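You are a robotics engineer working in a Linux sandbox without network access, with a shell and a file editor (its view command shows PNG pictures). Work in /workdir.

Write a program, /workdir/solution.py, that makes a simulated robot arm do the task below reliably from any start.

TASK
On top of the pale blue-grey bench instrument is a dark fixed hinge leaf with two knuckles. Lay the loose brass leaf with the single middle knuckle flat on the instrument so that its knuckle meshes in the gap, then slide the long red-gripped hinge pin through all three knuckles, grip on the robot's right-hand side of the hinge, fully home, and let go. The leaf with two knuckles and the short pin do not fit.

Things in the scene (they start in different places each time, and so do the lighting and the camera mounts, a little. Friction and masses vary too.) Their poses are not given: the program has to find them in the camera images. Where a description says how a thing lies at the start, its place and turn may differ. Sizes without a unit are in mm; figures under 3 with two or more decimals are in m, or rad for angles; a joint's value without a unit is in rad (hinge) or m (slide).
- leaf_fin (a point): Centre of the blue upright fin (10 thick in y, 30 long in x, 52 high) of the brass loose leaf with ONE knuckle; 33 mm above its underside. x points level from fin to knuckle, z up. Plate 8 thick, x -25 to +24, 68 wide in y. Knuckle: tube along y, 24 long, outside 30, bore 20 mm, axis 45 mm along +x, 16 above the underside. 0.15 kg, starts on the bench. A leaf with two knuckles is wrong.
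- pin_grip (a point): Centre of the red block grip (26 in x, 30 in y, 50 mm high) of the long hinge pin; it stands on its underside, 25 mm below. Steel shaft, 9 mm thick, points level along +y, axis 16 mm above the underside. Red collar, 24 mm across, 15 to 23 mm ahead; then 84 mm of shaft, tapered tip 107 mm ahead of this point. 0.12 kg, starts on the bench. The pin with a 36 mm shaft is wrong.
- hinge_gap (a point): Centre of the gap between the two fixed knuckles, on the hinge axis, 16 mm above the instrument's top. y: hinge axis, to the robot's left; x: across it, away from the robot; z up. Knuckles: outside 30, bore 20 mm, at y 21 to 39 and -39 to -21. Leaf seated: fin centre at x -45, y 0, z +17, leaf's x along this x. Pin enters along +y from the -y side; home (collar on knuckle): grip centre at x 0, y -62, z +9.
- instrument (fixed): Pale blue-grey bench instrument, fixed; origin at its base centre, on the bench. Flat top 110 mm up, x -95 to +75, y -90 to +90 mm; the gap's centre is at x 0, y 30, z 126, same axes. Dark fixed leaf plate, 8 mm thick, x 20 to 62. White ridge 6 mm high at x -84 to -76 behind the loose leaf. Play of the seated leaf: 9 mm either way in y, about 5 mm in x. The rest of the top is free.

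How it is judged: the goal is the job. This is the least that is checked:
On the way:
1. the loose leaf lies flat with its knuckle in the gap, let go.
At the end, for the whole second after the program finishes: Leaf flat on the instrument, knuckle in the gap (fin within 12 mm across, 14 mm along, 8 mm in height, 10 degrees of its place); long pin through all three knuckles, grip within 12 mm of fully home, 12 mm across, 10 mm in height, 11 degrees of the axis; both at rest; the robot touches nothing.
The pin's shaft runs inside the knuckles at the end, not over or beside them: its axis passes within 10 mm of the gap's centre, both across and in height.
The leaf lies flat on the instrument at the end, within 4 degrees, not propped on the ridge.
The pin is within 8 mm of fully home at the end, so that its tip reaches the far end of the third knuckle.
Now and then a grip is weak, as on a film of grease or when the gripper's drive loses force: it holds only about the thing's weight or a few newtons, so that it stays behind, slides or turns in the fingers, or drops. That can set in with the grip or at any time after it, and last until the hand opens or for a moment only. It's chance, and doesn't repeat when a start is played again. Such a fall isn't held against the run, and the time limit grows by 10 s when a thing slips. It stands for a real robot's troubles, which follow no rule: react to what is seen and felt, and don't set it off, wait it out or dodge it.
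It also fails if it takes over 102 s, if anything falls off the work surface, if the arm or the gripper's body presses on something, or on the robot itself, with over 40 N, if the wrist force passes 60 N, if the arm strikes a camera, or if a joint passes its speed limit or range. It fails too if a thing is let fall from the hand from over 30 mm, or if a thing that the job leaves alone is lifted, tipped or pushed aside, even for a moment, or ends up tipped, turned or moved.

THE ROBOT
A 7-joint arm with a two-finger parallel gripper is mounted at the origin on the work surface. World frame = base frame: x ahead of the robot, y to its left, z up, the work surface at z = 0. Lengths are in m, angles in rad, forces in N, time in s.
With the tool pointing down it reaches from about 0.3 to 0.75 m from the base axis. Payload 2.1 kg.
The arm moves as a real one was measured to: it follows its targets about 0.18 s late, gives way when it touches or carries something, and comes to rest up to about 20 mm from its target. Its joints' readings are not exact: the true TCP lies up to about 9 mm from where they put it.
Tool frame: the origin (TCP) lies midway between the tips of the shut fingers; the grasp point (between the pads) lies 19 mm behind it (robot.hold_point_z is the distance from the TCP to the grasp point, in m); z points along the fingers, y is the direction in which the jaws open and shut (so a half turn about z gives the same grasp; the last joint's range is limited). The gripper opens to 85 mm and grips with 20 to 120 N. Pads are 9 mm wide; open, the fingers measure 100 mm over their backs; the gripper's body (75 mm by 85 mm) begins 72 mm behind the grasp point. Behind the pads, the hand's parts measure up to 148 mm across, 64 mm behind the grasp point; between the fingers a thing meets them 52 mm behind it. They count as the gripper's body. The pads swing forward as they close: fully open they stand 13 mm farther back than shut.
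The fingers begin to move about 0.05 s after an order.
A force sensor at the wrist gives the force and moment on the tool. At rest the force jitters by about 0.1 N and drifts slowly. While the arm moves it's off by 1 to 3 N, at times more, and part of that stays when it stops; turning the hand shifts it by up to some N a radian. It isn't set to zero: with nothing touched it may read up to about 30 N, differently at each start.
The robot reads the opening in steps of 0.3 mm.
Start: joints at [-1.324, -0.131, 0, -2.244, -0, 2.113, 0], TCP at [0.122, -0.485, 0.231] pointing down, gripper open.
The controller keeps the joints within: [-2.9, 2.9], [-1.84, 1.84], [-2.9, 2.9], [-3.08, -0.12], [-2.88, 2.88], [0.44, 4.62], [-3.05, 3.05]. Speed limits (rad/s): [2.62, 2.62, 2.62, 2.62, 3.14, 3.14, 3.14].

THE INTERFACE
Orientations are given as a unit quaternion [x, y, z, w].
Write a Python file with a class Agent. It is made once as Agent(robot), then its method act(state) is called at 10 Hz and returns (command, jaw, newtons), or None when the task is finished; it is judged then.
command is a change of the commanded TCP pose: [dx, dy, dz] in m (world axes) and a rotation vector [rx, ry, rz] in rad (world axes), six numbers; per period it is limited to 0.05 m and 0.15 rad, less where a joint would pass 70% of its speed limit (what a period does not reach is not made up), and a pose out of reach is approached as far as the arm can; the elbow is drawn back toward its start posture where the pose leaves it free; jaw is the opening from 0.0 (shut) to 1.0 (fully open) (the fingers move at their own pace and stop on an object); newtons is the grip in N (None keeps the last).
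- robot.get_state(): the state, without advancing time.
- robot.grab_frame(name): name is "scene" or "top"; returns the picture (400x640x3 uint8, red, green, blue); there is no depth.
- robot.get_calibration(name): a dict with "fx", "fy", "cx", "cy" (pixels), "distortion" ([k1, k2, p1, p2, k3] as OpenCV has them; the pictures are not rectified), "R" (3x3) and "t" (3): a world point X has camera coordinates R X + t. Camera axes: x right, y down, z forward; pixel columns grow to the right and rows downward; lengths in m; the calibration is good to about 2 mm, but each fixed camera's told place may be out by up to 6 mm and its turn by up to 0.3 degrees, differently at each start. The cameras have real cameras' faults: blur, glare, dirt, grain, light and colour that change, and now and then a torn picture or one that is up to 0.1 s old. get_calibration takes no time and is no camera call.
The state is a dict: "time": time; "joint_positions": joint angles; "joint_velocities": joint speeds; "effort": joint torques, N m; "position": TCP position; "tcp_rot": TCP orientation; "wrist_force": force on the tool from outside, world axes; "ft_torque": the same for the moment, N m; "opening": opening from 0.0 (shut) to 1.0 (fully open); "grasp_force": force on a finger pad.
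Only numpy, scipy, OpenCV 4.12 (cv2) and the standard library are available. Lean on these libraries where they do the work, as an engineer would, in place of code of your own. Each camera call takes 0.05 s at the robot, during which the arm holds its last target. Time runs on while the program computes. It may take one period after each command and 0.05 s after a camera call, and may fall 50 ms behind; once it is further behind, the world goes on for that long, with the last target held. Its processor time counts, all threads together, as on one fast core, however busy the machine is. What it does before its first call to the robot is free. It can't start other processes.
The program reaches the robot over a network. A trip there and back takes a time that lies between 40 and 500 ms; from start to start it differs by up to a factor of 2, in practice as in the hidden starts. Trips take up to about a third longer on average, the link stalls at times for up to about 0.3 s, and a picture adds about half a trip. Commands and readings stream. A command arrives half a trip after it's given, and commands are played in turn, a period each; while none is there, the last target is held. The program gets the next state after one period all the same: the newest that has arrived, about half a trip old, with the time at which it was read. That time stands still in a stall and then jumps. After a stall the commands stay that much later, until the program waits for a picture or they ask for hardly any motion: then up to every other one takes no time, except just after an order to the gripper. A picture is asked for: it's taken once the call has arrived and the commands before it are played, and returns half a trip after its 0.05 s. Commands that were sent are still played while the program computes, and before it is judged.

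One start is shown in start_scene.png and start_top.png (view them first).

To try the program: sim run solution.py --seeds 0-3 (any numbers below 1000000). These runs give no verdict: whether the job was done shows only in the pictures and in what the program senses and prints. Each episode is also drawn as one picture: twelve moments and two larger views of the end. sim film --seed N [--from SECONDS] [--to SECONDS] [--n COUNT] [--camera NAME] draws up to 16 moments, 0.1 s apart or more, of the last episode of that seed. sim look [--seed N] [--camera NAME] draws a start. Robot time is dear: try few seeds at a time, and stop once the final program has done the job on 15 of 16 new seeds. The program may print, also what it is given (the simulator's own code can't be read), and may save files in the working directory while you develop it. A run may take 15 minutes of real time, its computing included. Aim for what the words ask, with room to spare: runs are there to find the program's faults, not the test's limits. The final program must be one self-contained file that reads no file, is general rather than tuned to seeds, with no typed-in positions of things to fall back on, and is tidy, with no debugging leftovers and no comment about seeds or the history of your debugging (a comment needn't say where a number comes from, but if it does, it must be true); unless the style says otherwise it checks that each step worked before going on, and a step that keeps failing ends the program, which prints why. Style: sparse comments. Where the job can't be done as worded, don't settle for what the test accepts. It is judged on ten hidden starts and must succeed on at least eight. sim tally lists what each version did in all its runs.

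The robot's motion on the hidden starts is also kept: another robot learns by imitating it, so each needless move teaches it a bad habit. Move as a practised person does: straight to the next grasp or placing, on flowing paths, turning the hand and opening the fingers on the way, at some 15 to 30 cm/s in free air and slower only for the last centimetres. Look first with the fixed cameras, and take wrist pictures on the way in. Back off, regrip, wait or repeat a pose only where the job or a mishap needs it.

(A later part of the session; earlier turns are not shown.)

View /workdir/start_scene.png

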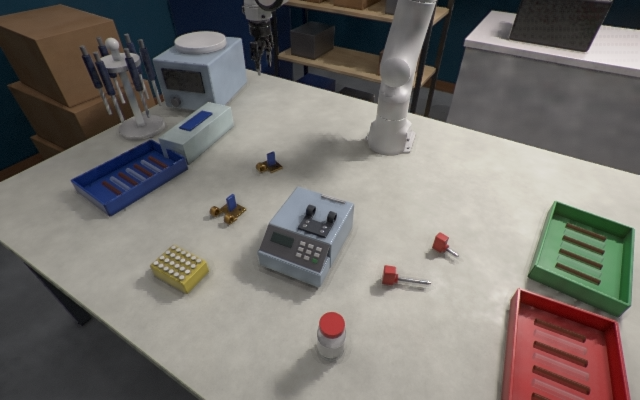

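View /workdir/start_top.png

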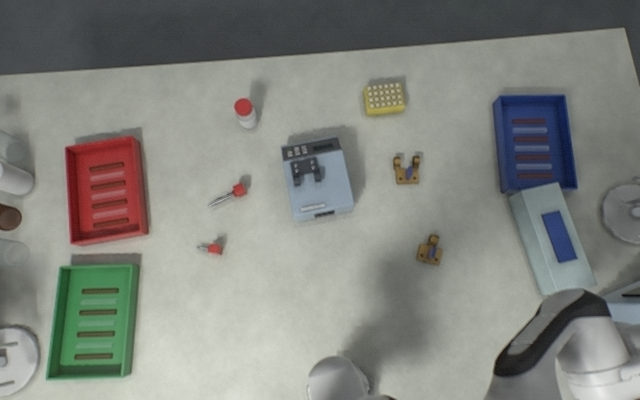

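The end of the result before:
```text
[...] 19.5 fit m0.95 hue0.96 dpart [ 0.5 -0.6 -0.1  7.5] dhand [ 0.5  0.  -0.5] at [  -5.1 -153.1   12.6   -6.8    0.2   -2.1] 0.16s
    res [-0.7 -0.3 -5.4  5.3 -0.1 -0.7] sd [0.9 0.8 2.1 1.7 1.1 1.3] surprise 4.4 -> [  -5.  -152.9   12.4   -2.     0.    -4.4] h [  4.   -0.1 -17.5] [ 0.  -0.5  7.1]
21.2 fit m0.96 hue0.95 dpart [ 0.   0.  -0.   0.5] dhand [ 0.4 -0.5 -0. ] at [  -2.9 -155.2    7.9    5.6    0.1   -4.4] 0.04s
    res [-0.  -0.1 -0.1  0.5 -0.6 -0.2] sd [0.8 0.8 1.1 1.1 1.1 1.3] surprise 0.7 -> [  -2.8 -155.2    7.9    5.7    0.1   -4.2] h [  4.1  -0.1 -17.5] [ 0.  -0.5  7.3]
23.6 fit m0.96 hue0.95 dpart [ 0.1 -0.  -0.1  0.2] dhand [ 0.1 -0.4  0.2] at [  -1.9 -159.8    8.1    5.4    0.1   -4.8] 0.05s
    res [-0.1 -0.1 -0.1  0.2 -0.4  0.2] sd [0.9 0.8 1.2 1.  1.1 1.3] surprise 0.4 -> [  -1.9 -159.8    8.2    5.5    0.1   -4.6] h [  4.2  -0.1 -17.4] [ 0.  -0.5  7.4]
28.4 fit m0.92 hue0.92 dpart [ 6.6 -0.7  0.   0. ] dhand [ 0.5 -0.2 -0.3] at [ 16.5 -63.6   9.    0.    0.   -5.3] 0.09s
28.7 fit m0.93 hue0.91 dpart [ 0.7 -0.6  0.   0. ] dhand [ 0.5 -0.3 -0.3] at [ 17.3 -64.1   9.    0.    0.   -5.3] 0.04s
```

```bash
cd /workdir; sed -i 's/hand\[:3, 2:\].T if resting/hand[:3, 2:3].T if resting/' solution.py; cd dev;OMP_NUM_THREADS=1 python3 rp.py 38205 56685 | cut -c1-190
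```

View /workdir/pics/r2.png

```text
== 38205
5.2 fit m0.96 hue0.97 dpart [-1.6  6.5 -4.   2.7] dhand [-5.9  7.4 -1.6] at [ -34.8 -307.6  -97.    -0.1    0.   -17.7] 0.10s
    res [ 7.1 -3.3  2.7  9.5  1.1] sd [0.8 0.8 1.5 1.1 1.2] surprise 2.1 -> [ -34.9 -307.7  -97.2   -0.1    0.   -17.5] h [  0.7   0.  -11. ] [0.  0.  2.5]
8.3 fit m0.95 hue0.91 dpart [ 1.9 -2.4 -0.9  1.4] dhand [ 1.8 -3.3 -0.4] at [-46.1  -2.5  52.9  -0.2   1.3  -2.8] 0.07s
    res [-2.8 -1.6 -1.2  0.6 -3.6 -1.1] sd [0.8 0.8 1.3 1.1 1.  1.1] surprise 2.5 -> [-46.5  -2.2  53.4  -0.1   0.2  -2.4] h [  1.6  -0.3 -12.6] [-0.  -0.1  2.6]
touch [-43.4   1.1  15.7  -0.   -0.2  -2.5]
10.5 fit m0.94 hue0.89 dpart [ 0.4 -0.7  0.   1.1] dhand [ 0.4 -0.8 -0. ] at [-42.3   0.5  17.    0.    0.   -3.6] 0.06s
13.9 fit m0.91 hue0.93 dpart [ 1.7 -0.8 -1.2  1.2] dhand [-0.4 -2.5  0.5] at [  40.5  209.9 -102.2   -0.    -0.   -28.9] 0.05s
    res [-0.9 -2.1 -1.2 -2.5  0.7] sd [0.7 0.8 0.7 1.1 1.1] surprise 1.6 -> [  38.1  210.3 -105.3   -0.    -0.   -29. ] h [ -1.1   0.  -11. ] [ 0.   0.  -1.2]
17.1 fit m0.92 hue0.87 dpart [-1.7  1.3  0.6  1.9] dhand [-0.   0.6 -0.4] at [   0.1 -155.7   11.4   -0.2    0.2    0.2] 0.08s
    res [ 1.8  1.3  1.5  1.3  0.6 -0.4] sd [0.7 0.7 1.7 1.7 1.1 1.3] surprise 1.8 -> [   0.2 -156.    11.    -1.4    0.3    1.3] h [  0.3   0.3 -14.8] [ 0.   0.2 -0.7]
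17.9 fit m0.91 hue0.87 dpart [-0.8  0.4  0.4  0.5] dhand [ 0.3 -0.3 -0.1] at [   0.3 -156.2    8.6   -2.8   -0.     1.9] 0.04s
    res [ 0.6  0.7 -0.4 -0.2 -0.4 -0.2] sd [0.7 0.8 2.  2.  1.1 1.3] surprise 1.0 -> [   0.6 -156.5    8.4   -2.4   -0.     1.7] h [  0.7   0.3 -15.1] [ 0.   0.2 -0.7]
22.5 fit m0.95 hue0.87 dpart [0.7 0.7 0.  0. ] dhand [ 0.1  0.4 -0.4] at [  1.9 -61.8   9.    0.    0.    1. ] 0.03s
22.7 fit m0.95 hue0.87 dpart [0.2 0.1 0.  0. ] dhand [ 0.2  0.4 -0.4] at [  2.2 -61.7   9.    0.    0.    1. ] 0.03s
== 56685
5.4 fit m0.96 hue0.95 dpart [ 0.7  1.9 -2.   1.4] dhand [-4.6  5.1 -0.5] at [  57.2 -242.3  -95.    -0.2    0.   -12.9] 0.07s
    res [ 1.7 -2.3  1.4  6.7  1.6] sd [1.  0.9 1.9 1.2 1.5] surprise 1.6 -> [  57.4 -242.   -94.6   -0.2    0.   -12.8] h [  2.4   0.  -13. ] [-0.  -0.   1.3]
8.2 fit m0.94 hue0.95 dpart [ 1.5 -2.5 -0.2  1.7] dhand [ 1.1 -2.3  0.1] at [-43.2  -4.6  54.3  -0.1  -1.4   0.2] 0.11s
    res [-2.8 -0.7  1.4 -1.  -2.5 -0.3] sd [0.8 0.8 1.6 1.7 1.1 1.2] surprise 2.1 -> [-43.7  -4.4  54.3  -0.1  -0.2  -0.5] h [  3.1  -0.1 -13.9] [0.  0.2 0.9]
9.1 fit m0.95 hue0.93 dpart [-0.1 -0.1  0.2  0.6] dhand [-0.7  0.1  0.7] at [-46.1  -1.9  52.6  -0.2   2.   -1.6] 0.11s
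    res [-0.   0.2  0.3  0.5  0.2  0.9] sd [0.9 0.8 1.8 1.6 1.1 1.2] surprise 0.7 -> [-46.1  -1.9  52.5  -0.2   2.2  -1.3] h [  3.3  -0.  -13.6] [0.  0.2 1.2]
touch [-43.4  -0.2  17.1  -0.1   1.9  -1.1]
11.2 fit m0.95 hue0.89 dpart [-0.1  0.   0.   0.5] dhand [ 0.1 -0.7  0.2] at [-43.5  -0.3  17.    0.    0.   -1.6] 0.03s
15.6 fit m0.88 hue0.94 dpart [-2.5  1.4  2.1  2.6] dhand [ 0.2 -1.8 -0.1] at [-122.   292.1  -98.9   -0.     0.1   36.7] 0.07s
    res [ 1.4  3.2  2.6 -1.8 -0.2] sd [1.  1.8 2.3 1.1 1.2] surprise 1.2 -> [-121.   292.2  -98.3   -0.     0.1   37.2] h [  3.5  -0.  -19.5] [-0.   0.   2.1]
19.5 fit m0.95 hue0.96 dpart [ 0.7 -0.5 -0.3  6.2] dhand [ 0.6  0.  -0.6] at [  -5.1 -153.5   12.4   -6.5    0.1   -2.3] 0.28s
    res [-0.7 -0.5 -5.   3.6 -0.2 -0.8] sd [0.8 0.9 3.1 2.4 1.1 1.3] surprise 3.8 -> [  -5.1 -153.2   12.4   -1.9    0.    -4.5] h [  3.7  -0.1 -17.7] [ 0.  -0.4  7.2]
21.2 fit m0.96 hue0.95 dpart [ 0.5 -0.3 -0.2  0.9] dhand [ 0.4 -0.5  0.1] at [  -2.5 -155.7    7.7    5.1    0.1   -3.6] 0.05s
    res [-0.4 -0.4 -0.7 -0.5 -0.7 -0.1] sd [0.8 0.8 1.1 1.  1.1 1.3] surprise 0.9 -> [  -2.6 -155.5    7.8    5.7    0.1   -3.9] h [  3.8  -0.1 -17.5] [ 0.  -0.6  7.1]
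23.6 fit m0.96 hue0.95 dpart [-0.1  0.4 -0.2  0.6] dhand [ 0.1 -0.4  0.2] at [  -2.  -159.8    7.8    5.4    0.1   -4.9] 0.07s
    res [ 0.4 -0.2 -0.1  0.6 -0.4  0.2] sd [0.8 0.8 1.2 1.1 1.1 1.3] surprise 0.9 -> [  -1.8 -160.     8.     5.4    0.1   -4.5] h [  4.   -0.1 -17.3] [ 0.  -0.6  7.3]
28.4 fit m0.93 hue0.92 dpart [ 6.4 -0.7  0.   0. ] dhand [ 0.4 -0.3 -0.2] at [ 16.5 -63.8   9.    0.    0.   -5.2] 0.09s
28.7 fit m0.93 hue0.91 dpart [ 0.7 -0.5  0.   0. ] dhand [ 0.3 -0.4 -0.1] at [ 17.3 -64.1   9.    0.    0.   -5.2] 0.04s
```

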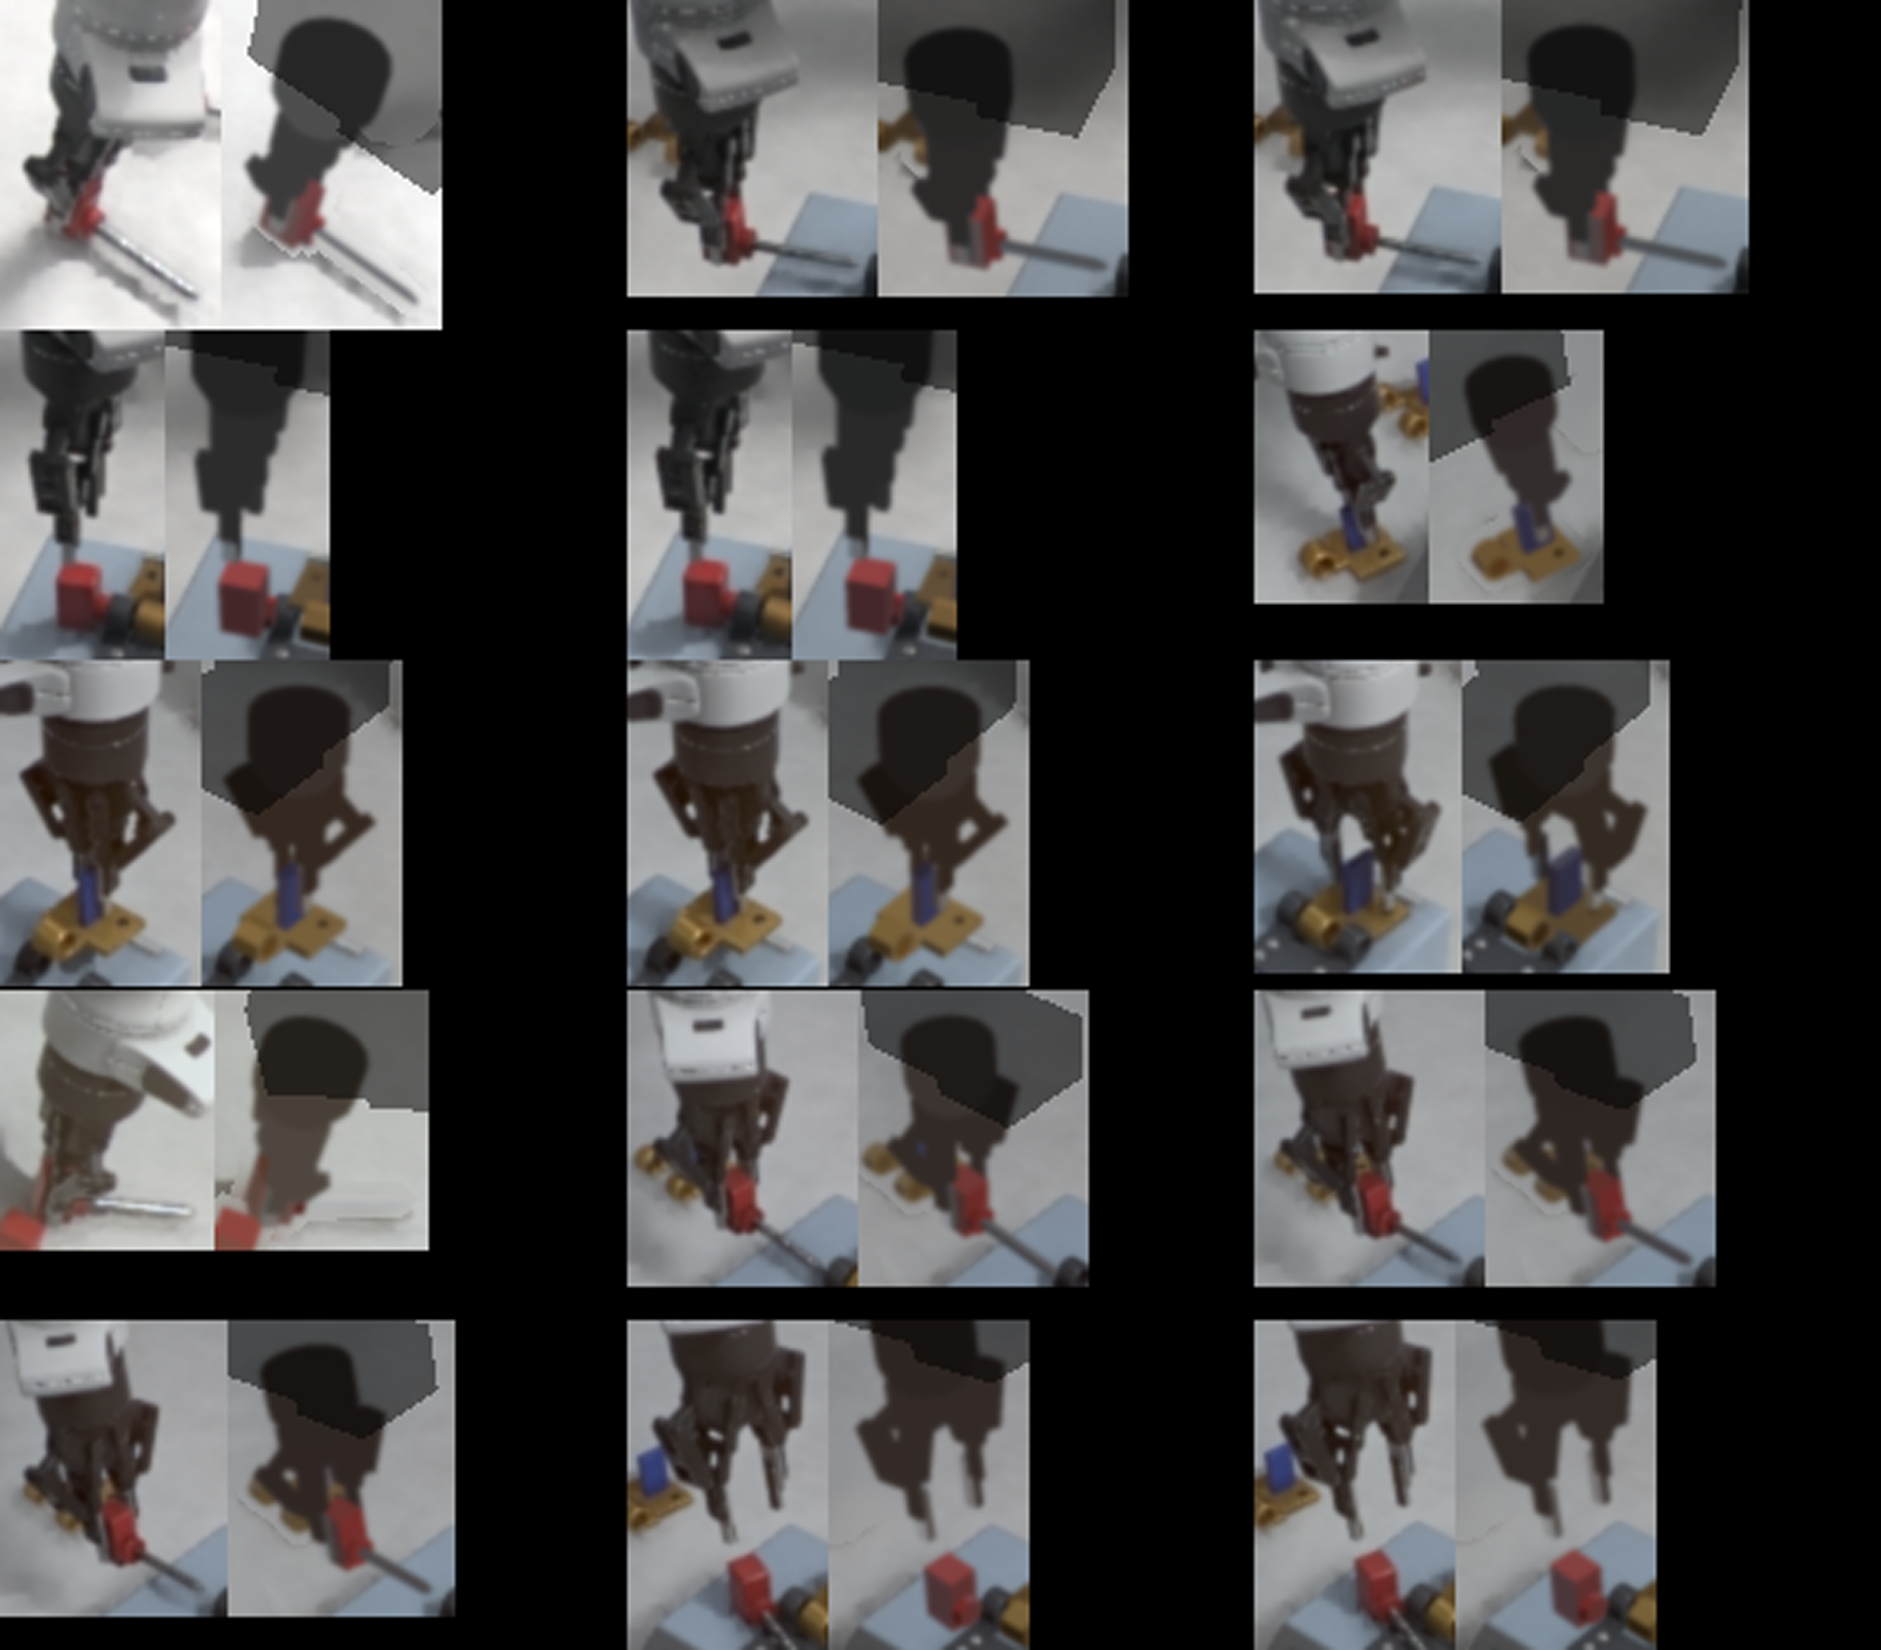

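```bash
cd /workdir; cat > dev/ed.py <<'E'
s=open('/workdir/solution.py').read()
def sub(a,b,new):
    global s
    i=s.index(a);j=s.index(b,i) if b else len(s);s=s[:i]+new+s[j:]
def rep(a,b):
    global s
    assert a in s,a
    s=s.replace(a,b)
def save(): open('/workdir/solution.py','w').write(s)
E
cd dev; python3 - <<'E'
from ed import *
rep("""        self.faint = np.flatnonzero([colour == 'steel' for colour, _ in shades])
""","")
rep("""        shaft = np.minimum(soften(share[..., 1 + self.shapes[0].faint].sum(2), 1.0) * 4, 1)
        self.trust = near = near.ravel() * self.seen * (1 + 5 * shaft.ravel())
""","""        self.trust = near = near.ravel() * self.seen
""")
rep("""    def tint(self, colour):
""","""    def log_light(self):
        \"\"\"Log brightness, less that of the backdrop if there is one.\"\"\"
        light = np.log(np.maximum(self.image[..., 0], 0) + 0.05)
        return light if self.backdrop is None else light - np.log(np.maximum(self.backdrop[..., 0], 0) + 0.05)

    def tint(self, colour):
""")
sub("    window = view.camera.window(points, 8)\n    light","    detail[cv2.dilate","""    light = view.log_light()
    detail = soften(abs(light - soften(light, 1.2)), 1.0)
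""")
rep("def find_pins(",'''def true_up_shaft(view, T, axis):
    """Turn a pin about an axis until its shaft runs as in the view; the pose and how clear that is."""
    angles = np.radians(np.arange(-14, 14.1, 0.4))
    line = np.array([mm(0, y, -9) for y in range(30, 100, 2)]) @ T[:3, :3].T
    side = np.cross(T[:3, 1], T[:3, 3] - view.camera.eye)
    offsets = np.arange(-16, 17)
    band = line[None] + offsets[:, None, None] * MM * side / norm(side)
    points = T[:3, 3] + np.einsum('nij,akj->naki', Rotation.from_rotvec(angles[:, None] * axis).as_matrix(), band)
    light = view.sample(view.image[..., 0].copy(), points.reshape(len(angles), -1, 3)).reshape(points.shape[:3])
    ridges = ndimage.gaussian_filter1d(np.log(np.maximum(light, 0) + 0.05), 1.5, axis=1, order=2, truncate=6).mean(2)
    energy = ndimage.gaussian_filter1d(ridges ** 2 @ np.exp(-0.5 * (offsets / 6) ** 2), 1.5)
    return nudge(T, np.r_[0, 0, 0, angles[np.argmax(energy)] * axis]), energy.max() / np.median(energy)


def find_pins(''')
sub("        if is_long:\n            R = fit_each","        if match > 0.7:","""        match, poses[:] = fit_each(views, PIN_GRIP, [pose(T[:3, 3], R) for T in poses], shifts([X, Y]))
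        if is_long:
            R = true_up_shaft(views[0], poses[0], Z)[0][:3, :3]
            poses[:] = [pose(T[:3, 3], R) for T in poses]
""")
sub("    def look_in_hand","    def look_at_rest",'''    def fit_held(self, view, resting):
        """As fit_with_hand, for the load; also the axes about which its turn was measured."""
        T, hand = self.carried(), self.hand()
        slides = shifts(view.camera.across(T[:3, 3]))
        if self.held is self.leaf:
            axes = hand[:3, 2:3].T if resting else hand[:3, 1:3].T
            return *self.fit_with_hand(view, LEAF, T, slides + spins(axes, 0.15)), axes
        T, _ = true_up_shaft(view, T, hand[:3, 2])
        match, T, hand, covariance = self.fit_with_hand(view, PIN, T, slides)
        sight = np.cross(T[:3, 1], np.cross(T[:3, 3] - view.camera.eye, T[:3, 1]))
        axis = sight / norm(sight)
        T, clarity = true_up_shaft(view, T, axis)
        self.clarity = clarity
        covariance = np.insert(np.insert(covariance, 2, 0, axis=0), 2, 0, axis=1)
        return match * (clarity > 1.5), T, hand, covariance, axis[None]

    def look_in_hand(self, resting=False):
        """Measure where the hand and its load are."""
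        for _ in range(3):
            view = self.look('scene', self.held)
            match, T, seen_hand, covariance, axes = self.fit_held(view, resting)
            if match > GOOD_MATCH:
                break
        else:
            raise Mishap('it does not lie in the fingers as it should')
        across, hand_across = view.camera.across(self.carried()[:3, 3]), view.camera.across(self.hand()[:3, 3])
        of_hand, of_part, of_turn = self.belief.effects(self.state['joint_positions'])
        H = np.vstack([across @ of_part, axes @ of_turn, hand_across @ of_hand])
        noise = 4 * covariance + np.diag([0.5 * MM] * 2 + [0.007] * len(axes) + [1 * MM] * 2) ** 2
        off = between(self.carried(), T)
        residual = np.r_[across @ off[:3], axes @ off[3:], hand_across @ between(self.hand(), seen_hand)[:3]]
        self.belief.wander()
        self.dbg = (residual, noise, self.belief.surprise(H, residual, noise))
        if not resting and norm(axes @ off[3:]) > self.held.turn_limit:
            raise Mishap('it turned in the fingers')
        if not resting and self.belief.surprise(H, residual, noise) > 5:
            self.belief.loosen()
        self.learn(H, residual, noise)

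''')
sub("    def take(self","    @staticmethod",'''    def take(self, T):
        """Start afresh on a part gripped at about T in the tool frame; the pads centre it but don't square it."""
        self.x[self.PLACE], self.x[self.TURN], self.base_turn = T[:3, 3] * [1, 0, 1], 0, T[:3, :3]
        self.P[10:], self.P[:, 10:] = 0, 0
        self.P[10:, 10:] = np.diag([*mm(10, 0.6, 10), 1e-4, 0.008, 0.1]) ** 2

    def loosen(self):
        self.P[10:, 10:] += np.diag([*mm(10, 0, 10), 0, 0.05, 0.01]) ** 2

''')
rep("-roll * X]), 0.008, 0.1)","-roll * X]))")
sub("class Part:","class Agent",'''GAP = 47 * MM
CLUTTER = 62 * MM
SEAT, HOME = mm(-45, 0, 17), mm(0, -62, 9)
BORE, PIN_TIP = mm(45, 0, -17), mm(0, 107, -9)
PIN_START_Y = -157 * MM


@dataclass(eq=False)
class Part:
    name: str
    shape: Shape
    finder: Callable
    grasp: np.ndarray
    width: float
    height: float
    weight: float
    turn_limit: float
    place: np.ndarray
    parking: np.ndarray
    pose: np.ndarray = None


''')
rep("from functools import lru_cache\n","from dataclasses import dataclass\nfrom functools import lru_cache\nfrom typing import Callable\n")
sub("        self.leaf = Part(","        self.belief = Belief()","""        self.leaf = Part('leaf', LEAF, find_leaves, grasp=pose(mm(1, 0, -12), DOWN), width=10 * MM, height=33 * MM,
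                         weight=1.5, turn_limit=0.14, place=SEAT, parking=SEAT)
        self.pin = Part('pin', PIN, find_pins, grasp=pose(mm(0, 0, -12), turn(np.pi / 2 * Z) @ DOWN), width=26 * MM,
                        height=25 * MM, weight=1.2, turn_limit=0.05, place=HOME, parking=mm(42, -82, 9))
""")
rep("self.jaw, self.held, self.loaded = STROKE, None, False","self.jaw, self.squeeze, self.held, self.loaded = STROKE, GRIP_FORCE, None, False")
rep("self.jaw / STROKE, GRIP_FORCE","self.jaw / STROKE, self.squeeze")
sub("        for part, work, done in","    # ---- what is known","""        for _ in range(ATTEMPTS):
            part = self.pin if self.leaf_seated() else self.leaf
            try:
                if part is self.leaf:
                    yield from self.lay_leaf()
                elif not self.pin_home():
                    yield from self.fit_pin()
            except Mishap as mishap:
                print(f'Mishap with the {part.name}: {mishap}.')
                yield from self.recover(part)
            if self.leaf_seated() and self.pin_home():
                print('Done: the leaf is seated and the pin is home.')
                return
        raise Failure(f'the {part.name} keeps going wrong')

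""")
rep("GOOD_MATCH = 0.75\n","GOOD_MATCH = 0.75\nATTEMPTS = 7\n")
rep("mm(45, 0, -17))","BORE)")
rep("BORE, PIN_TIP = mm(45, 0, -17)","BORE, PIN_TIP = mm(45, 0, -17)")
sub("    def press(self","    def route",'''    def press(self, legs, direction, threshold, astray=lambda: False):
        """Follow legs until something pushes back; True if it did."""
        self.rest_force = np.array(self.state['wrist_force'])

        def touching():
            return self.dropped() or -self.force() @ direction > threshold or norm(self.force()) > 12 or astray()
        if not (yield from self.follow(legs, touching)):
            yield from self.wait(4, touching)
        touched = touching()
        if touched:
            self.yield_to_contact()
            yield self.step(self.aim)
        return touched

    def back_off(self, offset, speed):
        yield from self.follow([(moved(self.aim, offset), speed)], lambda: False)
        yield from self.wait(3)
        self.rest_force = np.array(self.state['wrist_force'])

''')
rep("floor + 22 * MM","floor + 26 * MM")
sub("    def release(self)",None,'''    def release(self):
        self.held.pose = self.carried()
        self.held, self.loaded, self.jaw = None, False, GAP
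        yield from self.wait(4)
        self.rest_force, self.squeeze = np.array(self.state['wrist_force']), GRIP_FORCE

    def bring(self, T, drop):
        """Carry the part to T, in the hinge's frame, and see where it really is."""
        yield from self.travel(self.to_carry(T), 60 * MM, drop, 3 * MM)
        self.look_in_hand()
        if norm(between(self.carried(), self.hinge @ T)[:3]) > 7 * MM:
            yield from self.travel(self.to_carry(T), 0, 0, 2 * MM)

    def lower(self, T, threshold):
        """Lower the part onto the instrument at T; how far above that it came to rest."""
        goal = self.to_carry(T)
        height = self.aim[2, 3] - goal[2, 3]
        legs = [(moved(goal, max(height - 6 * MM, 8 * MM) * Z), 0.04), (moved(goal, 8 * MM * Z), 0.07),
                (moved(goal, -(11 + threshold) * MM * Z), 0.025)]
        yield from self.press(legs, -Z, threshold)
        return self.hand()[2, 3] - goal[2, 3]

    def lay_leaf(self):
        yield from self.pick(self.leaf)
        for _ in range(3):
            yield from self.bring(pose(SEAT + 38 * MM * Z), 20 * MM)
            above = yield from self.lower(pose(SEAT), 3.0)
            if above < 5.5 * MM:
                break
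            print('The leaf caught on the way down: lifting it again.')
            yield from self.back_off(max(38 * MM - above, 10 * MM) * Z, 0.1)
        else:
            raise Mishap('it will not go down into the gap')
        if abs(above) < 5.5 * MM:
            self.learn_level(TOP)
        yield from self.release()
        if not self.see_at_rest(self.leaf) or not self.leaf_seated():
            raise Mishap('it is not seated')

    def pin_at(self, y, offset):
        """The pin on its way in; its tip is on the axis while its grip rides high over the instrument's edge."""
        tilt = np.interp(y, [-125 * MM, -80 * MM], [np.radians(1.6), np.radians(0.4)])
        R = turn(-tilt * X)
        return pose(offset + (y + PIN_TIP[1]) * Y - R @ PIN_TIP, R)

    def pin_astray(self):
        off = self.at_hinge(self.carried())[:3, 3] - HOME
        return abs(off[0]) > 8 * MM or off[2] > 9 * MM

    def slide_in(self, offset):
        """Push the pin along the axis until it stops; how far short of home that is."""
        first = max(self.at_hinge(self.carried())[1, 3] + 3 * MM, PIN_START_Y + 5 * MM)
        stages = [(first, 0.02), (-135 * MM, 0.035), (-80 * MM, 0.06), (HOME[1] + 24 * MM, 0.035)]
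        legs = [(self.to_carry(self.pin_at(y, offset)), speed) for y, speed in stages if y >= first]
        yield from self.press(legs, self.hinge[:3, 1], 4.0, self.pin_astray)
        return HOME[1] - self.at_hinge(self.carried())[1, 3]

    def withdraw(self, distance):
        distance = min(distance, self.at_hinge(self.carried())[1, 3] - PIN_START_Y + 3 * MM)
        yield from self.back_off(-max(distance, 0) * self.hinge[:3, 1], 0.06)

    def fit_pin(self):
        threaded = self.threaded(self.pin.pose)
        yield from self.pick(self.pin)
        centre = apply(self.at_hinge(self.leaf.pose), BORE)[0] / 2 * X
        if not threaded:
            yield from self.bring(self.pin_at(PIN_START_Y, centre), 30 * MM)
        for offset in (mm(0, 0, 0), mm(0, 0, 2), mm(-4, 0, -2), mm(4, 0, 3)):
            short = yield from self.slide_in(centre + offset)
            if self.pin_astray():
                yield from self.withdraw(np.inf)
                raise Mishap('it ran beside the knuckles')
            if short < 6 * MM:
                break
            print(f'The pin stopped {short / MM:.0f} mm short: easing back.')
            yield from self.withdraw(14 * MM)
            self.dropped()
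            self.look_in_hand()
        else:
            yield from self.withdraw(np.inf)
            raise Mishap('it will not go through the knuckles')
        yield from self.release()
        yield from self.back_off(75 * MM * Z, 0.18)
        self.see_at_rest(self.leaf)
        if not self.see_at_rest(self.pin) or not self.pin_home():
            raise Mishap('it is not home')

    # ---- after a mishap

    def set_down(self, part):
        """Stand the part on the instrument, with a light grip so that it levels itself, and let go."""
        T = self.at_hinge(self.carried())
        if part is self.pin and self.threaded(self.carried()) and T[1, 3] > -112 * MM:
            place = pose([*T[:2, 3], HOME[2]], T[:3, :3])
        elif self.loaded:
            place = pose(part.parking)
            if part is self.pin and self.threaded(self.carried()):
                yield from self.withdraw(np.inf)
            yield from self.travel(self.to_carry(moved(place, 38 * MM * Z)), 30 * MM, 0, 3 * MM)
        if self.loaded:
            self.squeeze = 20
            yield from self.lower(place, 7.0)
        yield from self.release()

    def recover(self, part):
        for _ in range(2):
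            if self.holding():
                try:
                    yield from self.set_down(part)
                except Mishap as mishap:
                    print(f'While setting it down: {mishap}.')
                    yield from self.back_off(15 * MM * Z, 0.1)
        if self.holding():
            raise Failure(f'could not set the {part.name} down')
        self.held, self.loaded, self.jaw, self.squeeze = None, False, GAP, GRIP_FORCE
        yield from self.wait(4)
        if norm(self.aim[:3, 3] - part.pose[:3, 3]) < 40 * MM:
            yield from self.back_off(60 * MM * Z, 0.18)
        if not self.find_again(part, ['scene']):
            raise Failure(f'cannot find the {part.name} again')

    def find_again(self, part, names):
        views = [self.look(name, part) for name in names]
        for level in (TOP, 0.0):
            for right, (T, *_) in part.finder(views, level):
                local = self.at_hinge(T)
                on_top = -95 * MM < local[0, 3] < 75 * MM and -120 * MM < local[1, 3] < 60 * MM
                if on_top != (level == TOP) or any(norm(T[:3, 3] - spare[:3, 3]) < 15 * MM for _, spare in self.spares):
                    continue
                aligned = pose(T[:3, 3], self.hinge[:3, :3])
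                if part is self.pin and self.threaded(aligned) and (not right or self.threaded(T)):
                    right, T = True, aligned
                if right:
                    part.pose = T
                    return True
        return False
''')
sub("    def pin_threaded","    def force",'''    def threaded(self, T):
        off = between(pose(HOME), self.at_hinge(T))
        return abs(off[0]) < 9 * MM and abs(off[2]) < 9 * MM and -86 * MM < off[1] < 8 * MM and norm(off[3:]) < 0.2

''')
sub("    def look_at_rest","    # ---- moving",'''    def see_at_rest(self, part):
        """Measure a part that has been let go on the instrument; False if it doesn't lie as expected."""
        T = self.at_hinge(part.pose)
        T = self.hinge @ pose([*T[:2, 3], part.place[2]], turn(np.arctan2(T[1, 0], T[0, 0]) * Z))
        shape, freedoms = (LEAF, ON_SURFACE) if part is self.leaf else (PIN_GRIP, shifts([X, Y]))
        for _ in range(2):
            match, seen, _, _ = self.fit_with_hand(self.look('scene', part), shape, T, freedoms)
            if match > GOOD_MATCH:
                part.pose = seen
                return True
        return False

''')
save()
s=open('rp.py').read().replace(",.008,.1)",")").replace("a.look_at_rest(part,a.look('scene',part))","a.see_at_rest(part)").replace("elif st['grasp_force']>3: a.look_in_hand()","elif st['grasp_force']>3:\n            try: a.look_in_hand()\n            except Mishap as m: print(m,a.dbg[0])");open('rp.py','w').write(s)
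s=open('wrap.py').read().replace("def lower(s,T)","def lower(s,T,th)").replace("super().lower(T)","super().lower(T,th)").replace("'surprise %.1f'%su,","'surprise %.1f cl %.1f'%(su,getattr(s,'clarity',0)),");open('wrap.py','w').write(s)
E
export OMP_NUM_THREADS=1; python3 rp.py 38205 56685 | cut -c1-190 | grep -A12 -E '^1[35]\.' ; python3 t4.py | cut -c1-50
```

View /workdir/pics/r.png

```text
13.9 fit m0.91 hue0.94 dpart [ 1.  -1.  -0.7  0. ] dhand [-0.4 -2.5  0.5] at [  39.9  210.1 -101.7   -0.    -0.   -29.2] 0.06s
    res [-1.  -1.2 -0.4 -2.5  0.7] sd [0.9 1.  0.4 1.1 1.2] surprise 1.5 cl 7.3 -> [  38.1  210.3 -104.    -0.    -0.   -28.7] h [ -0.9   0.  -12.4] [ 0.   0.  -0.5]
17.1 fit m0.93 hue0.88 dpart [-1.8  0.4  1.3  0. ] dhand [-0.   0.3 -0.2] at [  -0.8 -156.5   12.2   -1.6    0.3    1.3] 0.06s
    res [ 0.9  2.1  1.   0.3 -0.2] sd [0.8 0.8 0.4 1.1 1.2] surprise 2.4 cl 3.6 -> [  -0.5 -156.7   11.3   -1.8    0.3    1.6] h [ -0.1   0.1 -15.6] [-0.  -0.2  0. ]
17.9 fit m0.92 hue0.87 dpart [-0.6  0.   0.5  0. ] dhand [ 0.4 -0.4 -0.1] at [  -0.4 -157.3    9.1   -2.8   -0.     1.6] 0.04s
    res [ 0.2  0.8  0.7 -0.5 -0.3] sd [0.8 0.8 0.4 1.1 1.3] surprise 1.6 cl 5.5 -> [  -0.1 -157.4    8.8   -2.9   -0.     1.7] h [  0.1   0.  -16. ] [-0.  -0.3  0.3]
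22.5 fit m0.95 hue0.87 dpart [1.3 1.6 0.  0. ] dhand [ 0.1  0.6 -0.5] at [  2.  -61.9   9.    0.    0.    1.1] 0.05s
22.7 fit m0.95 hue0.87 dpart [0.2 0.1 0.  0. ] dhand [ 0.1  0.5 -0.3] at [  2.2 -61.8   9.    0.    0.    1.1] 0.04s
== 56685
5.4 fit m0.96 hue0.95 dpart [ 0.7  2.  -2.1  1.4] dhand [-4.7  5.  -0.4] at [  57.2 -242.3  -95.1   -0.2    0.   -12.9] 0.06s
    res [ 1.7 -2.4  1.4  6.6  1.8] sd [1.  0.9 1.9 1.2 1.5] surprise 1.6 cl 0.0 -> [  57.4 -242.1  -94.9   -0.2    0.   -12.8] h [  2.5   0.  -12.7] [-0.  -0.   1.3]
8.2 fit m0.94 hue0.96 dpart [ 1.4 -2.3 -0.2  2.1] dhand [ 1.2 -2.2 -0.1] at [-43.3  -4.3  54.3  -0.1  -1.7   0.5] 0.05s
    res [-2.6 -0.7  1.7 -1.3 -2.5 -0.5] sd [0.8 0.8 1.7 1.7 1.1 1.1] surprise 2.0 cl 0.0 -> [-43.7  -4.1  54.3  -0.1  -0.2  -0.5] h [  3.1  -0.1 -13.7] [0.  0.2 0.9]
--
15.6 fit m0.91 hue0.89 dpart [ 0.3 -0.6 -0.2  0. ] dhand [ 0.2 -2.  -0.1] at [-118.9  290.7 -101.2   -0.     0.1   31.3] 0.04s
    res [-0.6 -0.4 -0.3 -2.  -0.1] sd [1.1 0.9 0.4 1.1 1.3] surprise 1.2 cl 11.4 -> [-119.7  290.5 -102.2   -0.     0.1   31.3] h [  1.4   0.  -15.5] [-0.   0.  -0.4]
19.5 fit m0.95 hue0.95 dpart [-0.8  1.   0.   0. ] dhand [ 0.6  0.3 -0.8] at [  -5.9 -154.6   12.6   -1.5   -0.    -6.9] 0.05s
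    res [ 1.2  0.3  1.7  0.2 -1. ] sd [1.  1.1 0.4 1.1 1.4] surprise 3.0 cl 4.7 -> [  -5.4 -154.7   12.5   -1.4   -0.    -6.5] h [  1.7  -0.1 -16.7] [0.  0.  0.8]
21.2 fit m0.96 hue0.94 dpart [ 0.3 -0.2 -0.1  0. ] dhand [ 1.1 -0.7 -0.5] at [  -3.  -157.     7.7    6.3    0.2   -4.9] 0.04s
    res [-0.3 -0.2 -0.9 -1.1 -1. ] sd [0.9 0.9 0.4 1.1 1.3] surprise 2.0 cl 4.3 -> [  -2.9 -156.9    7.8    6.4    0.2   -5.7] h [  1.8  -0.1 -16.8] [0.  0.2 0.4]
23.6 fit m0.96 hue0.95 dpart [-0.1  0.2 -0.1  0. ] dhand [ 0.5 -0.5 -0.1] at [  -2.3 -161.4    7.9    6.2    0.1   -5.3] 0.03s
    res [ 0.2 -0.1 -0.6 -0.7 -0.3] sd [0.9 0.9 0.4 1.1 1.3] surprise 1.4 cl 4.1 -> [  -2.1 -161.5    8.     6.3    0.1   -5.9] h [  2.1  -0.2 -16.8] [0.  0.3 0.2]
28.4 fit m0.93 hue0.91 dpart [7.1 0.4 0.  0. ] dhand [ 0.7 -0.2 -0.5] at [ 17.  -64.2   9.    0.    0.   -6.5] 0.09s
28.7 fit m0.93 hue0.90 dpart [ 0.4 -0.4  0.   0. ] dhand [ 0.6 -0.3 -0.5] at [ 17.5 -64.6   9.    0.    0.   -6.5] 0.03s
0 0.56 [590.2  62.5  -9.8] [522.  369.7  21.1] [ 0
1 0.78 [590.2 110.9  11.9] [583.9 326.1 -17.3] [ 0
2 0.70 [607.4  57.  -11.9] [417.2 314.3  15.2] [-0
3 0.65 [575.1  54.7   2.7] [581.5 268.2 -10.3] [-0
4 0.68 [615.1  96.2  -4.9] [537.6 269.5  -5.4] [-0
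5 0.87 [621.1  76.4 -10.5] [486.7 261.4  20.7] [-0
6 0.74 [600.   63.6  -2.6] [534.8 329.1 -20.9] [-0
7 0.69 [603.6 102.3  -6.6] [493.2 262.2  21.6] [ 0
8 0.90 [588.1 108.4   6.8] [530.8 268.2 -11.6] [-0
9 0.83 [611.6  62.4   7.6] [545.8 283.1  -9.5] [-1
10 0.83 [623.9  56.   -8.7] [406.4 400.1 -16.6] [-
11 0.85 [579.9  73.4 -11.8] [399.5 422.4   7.4] [-
```

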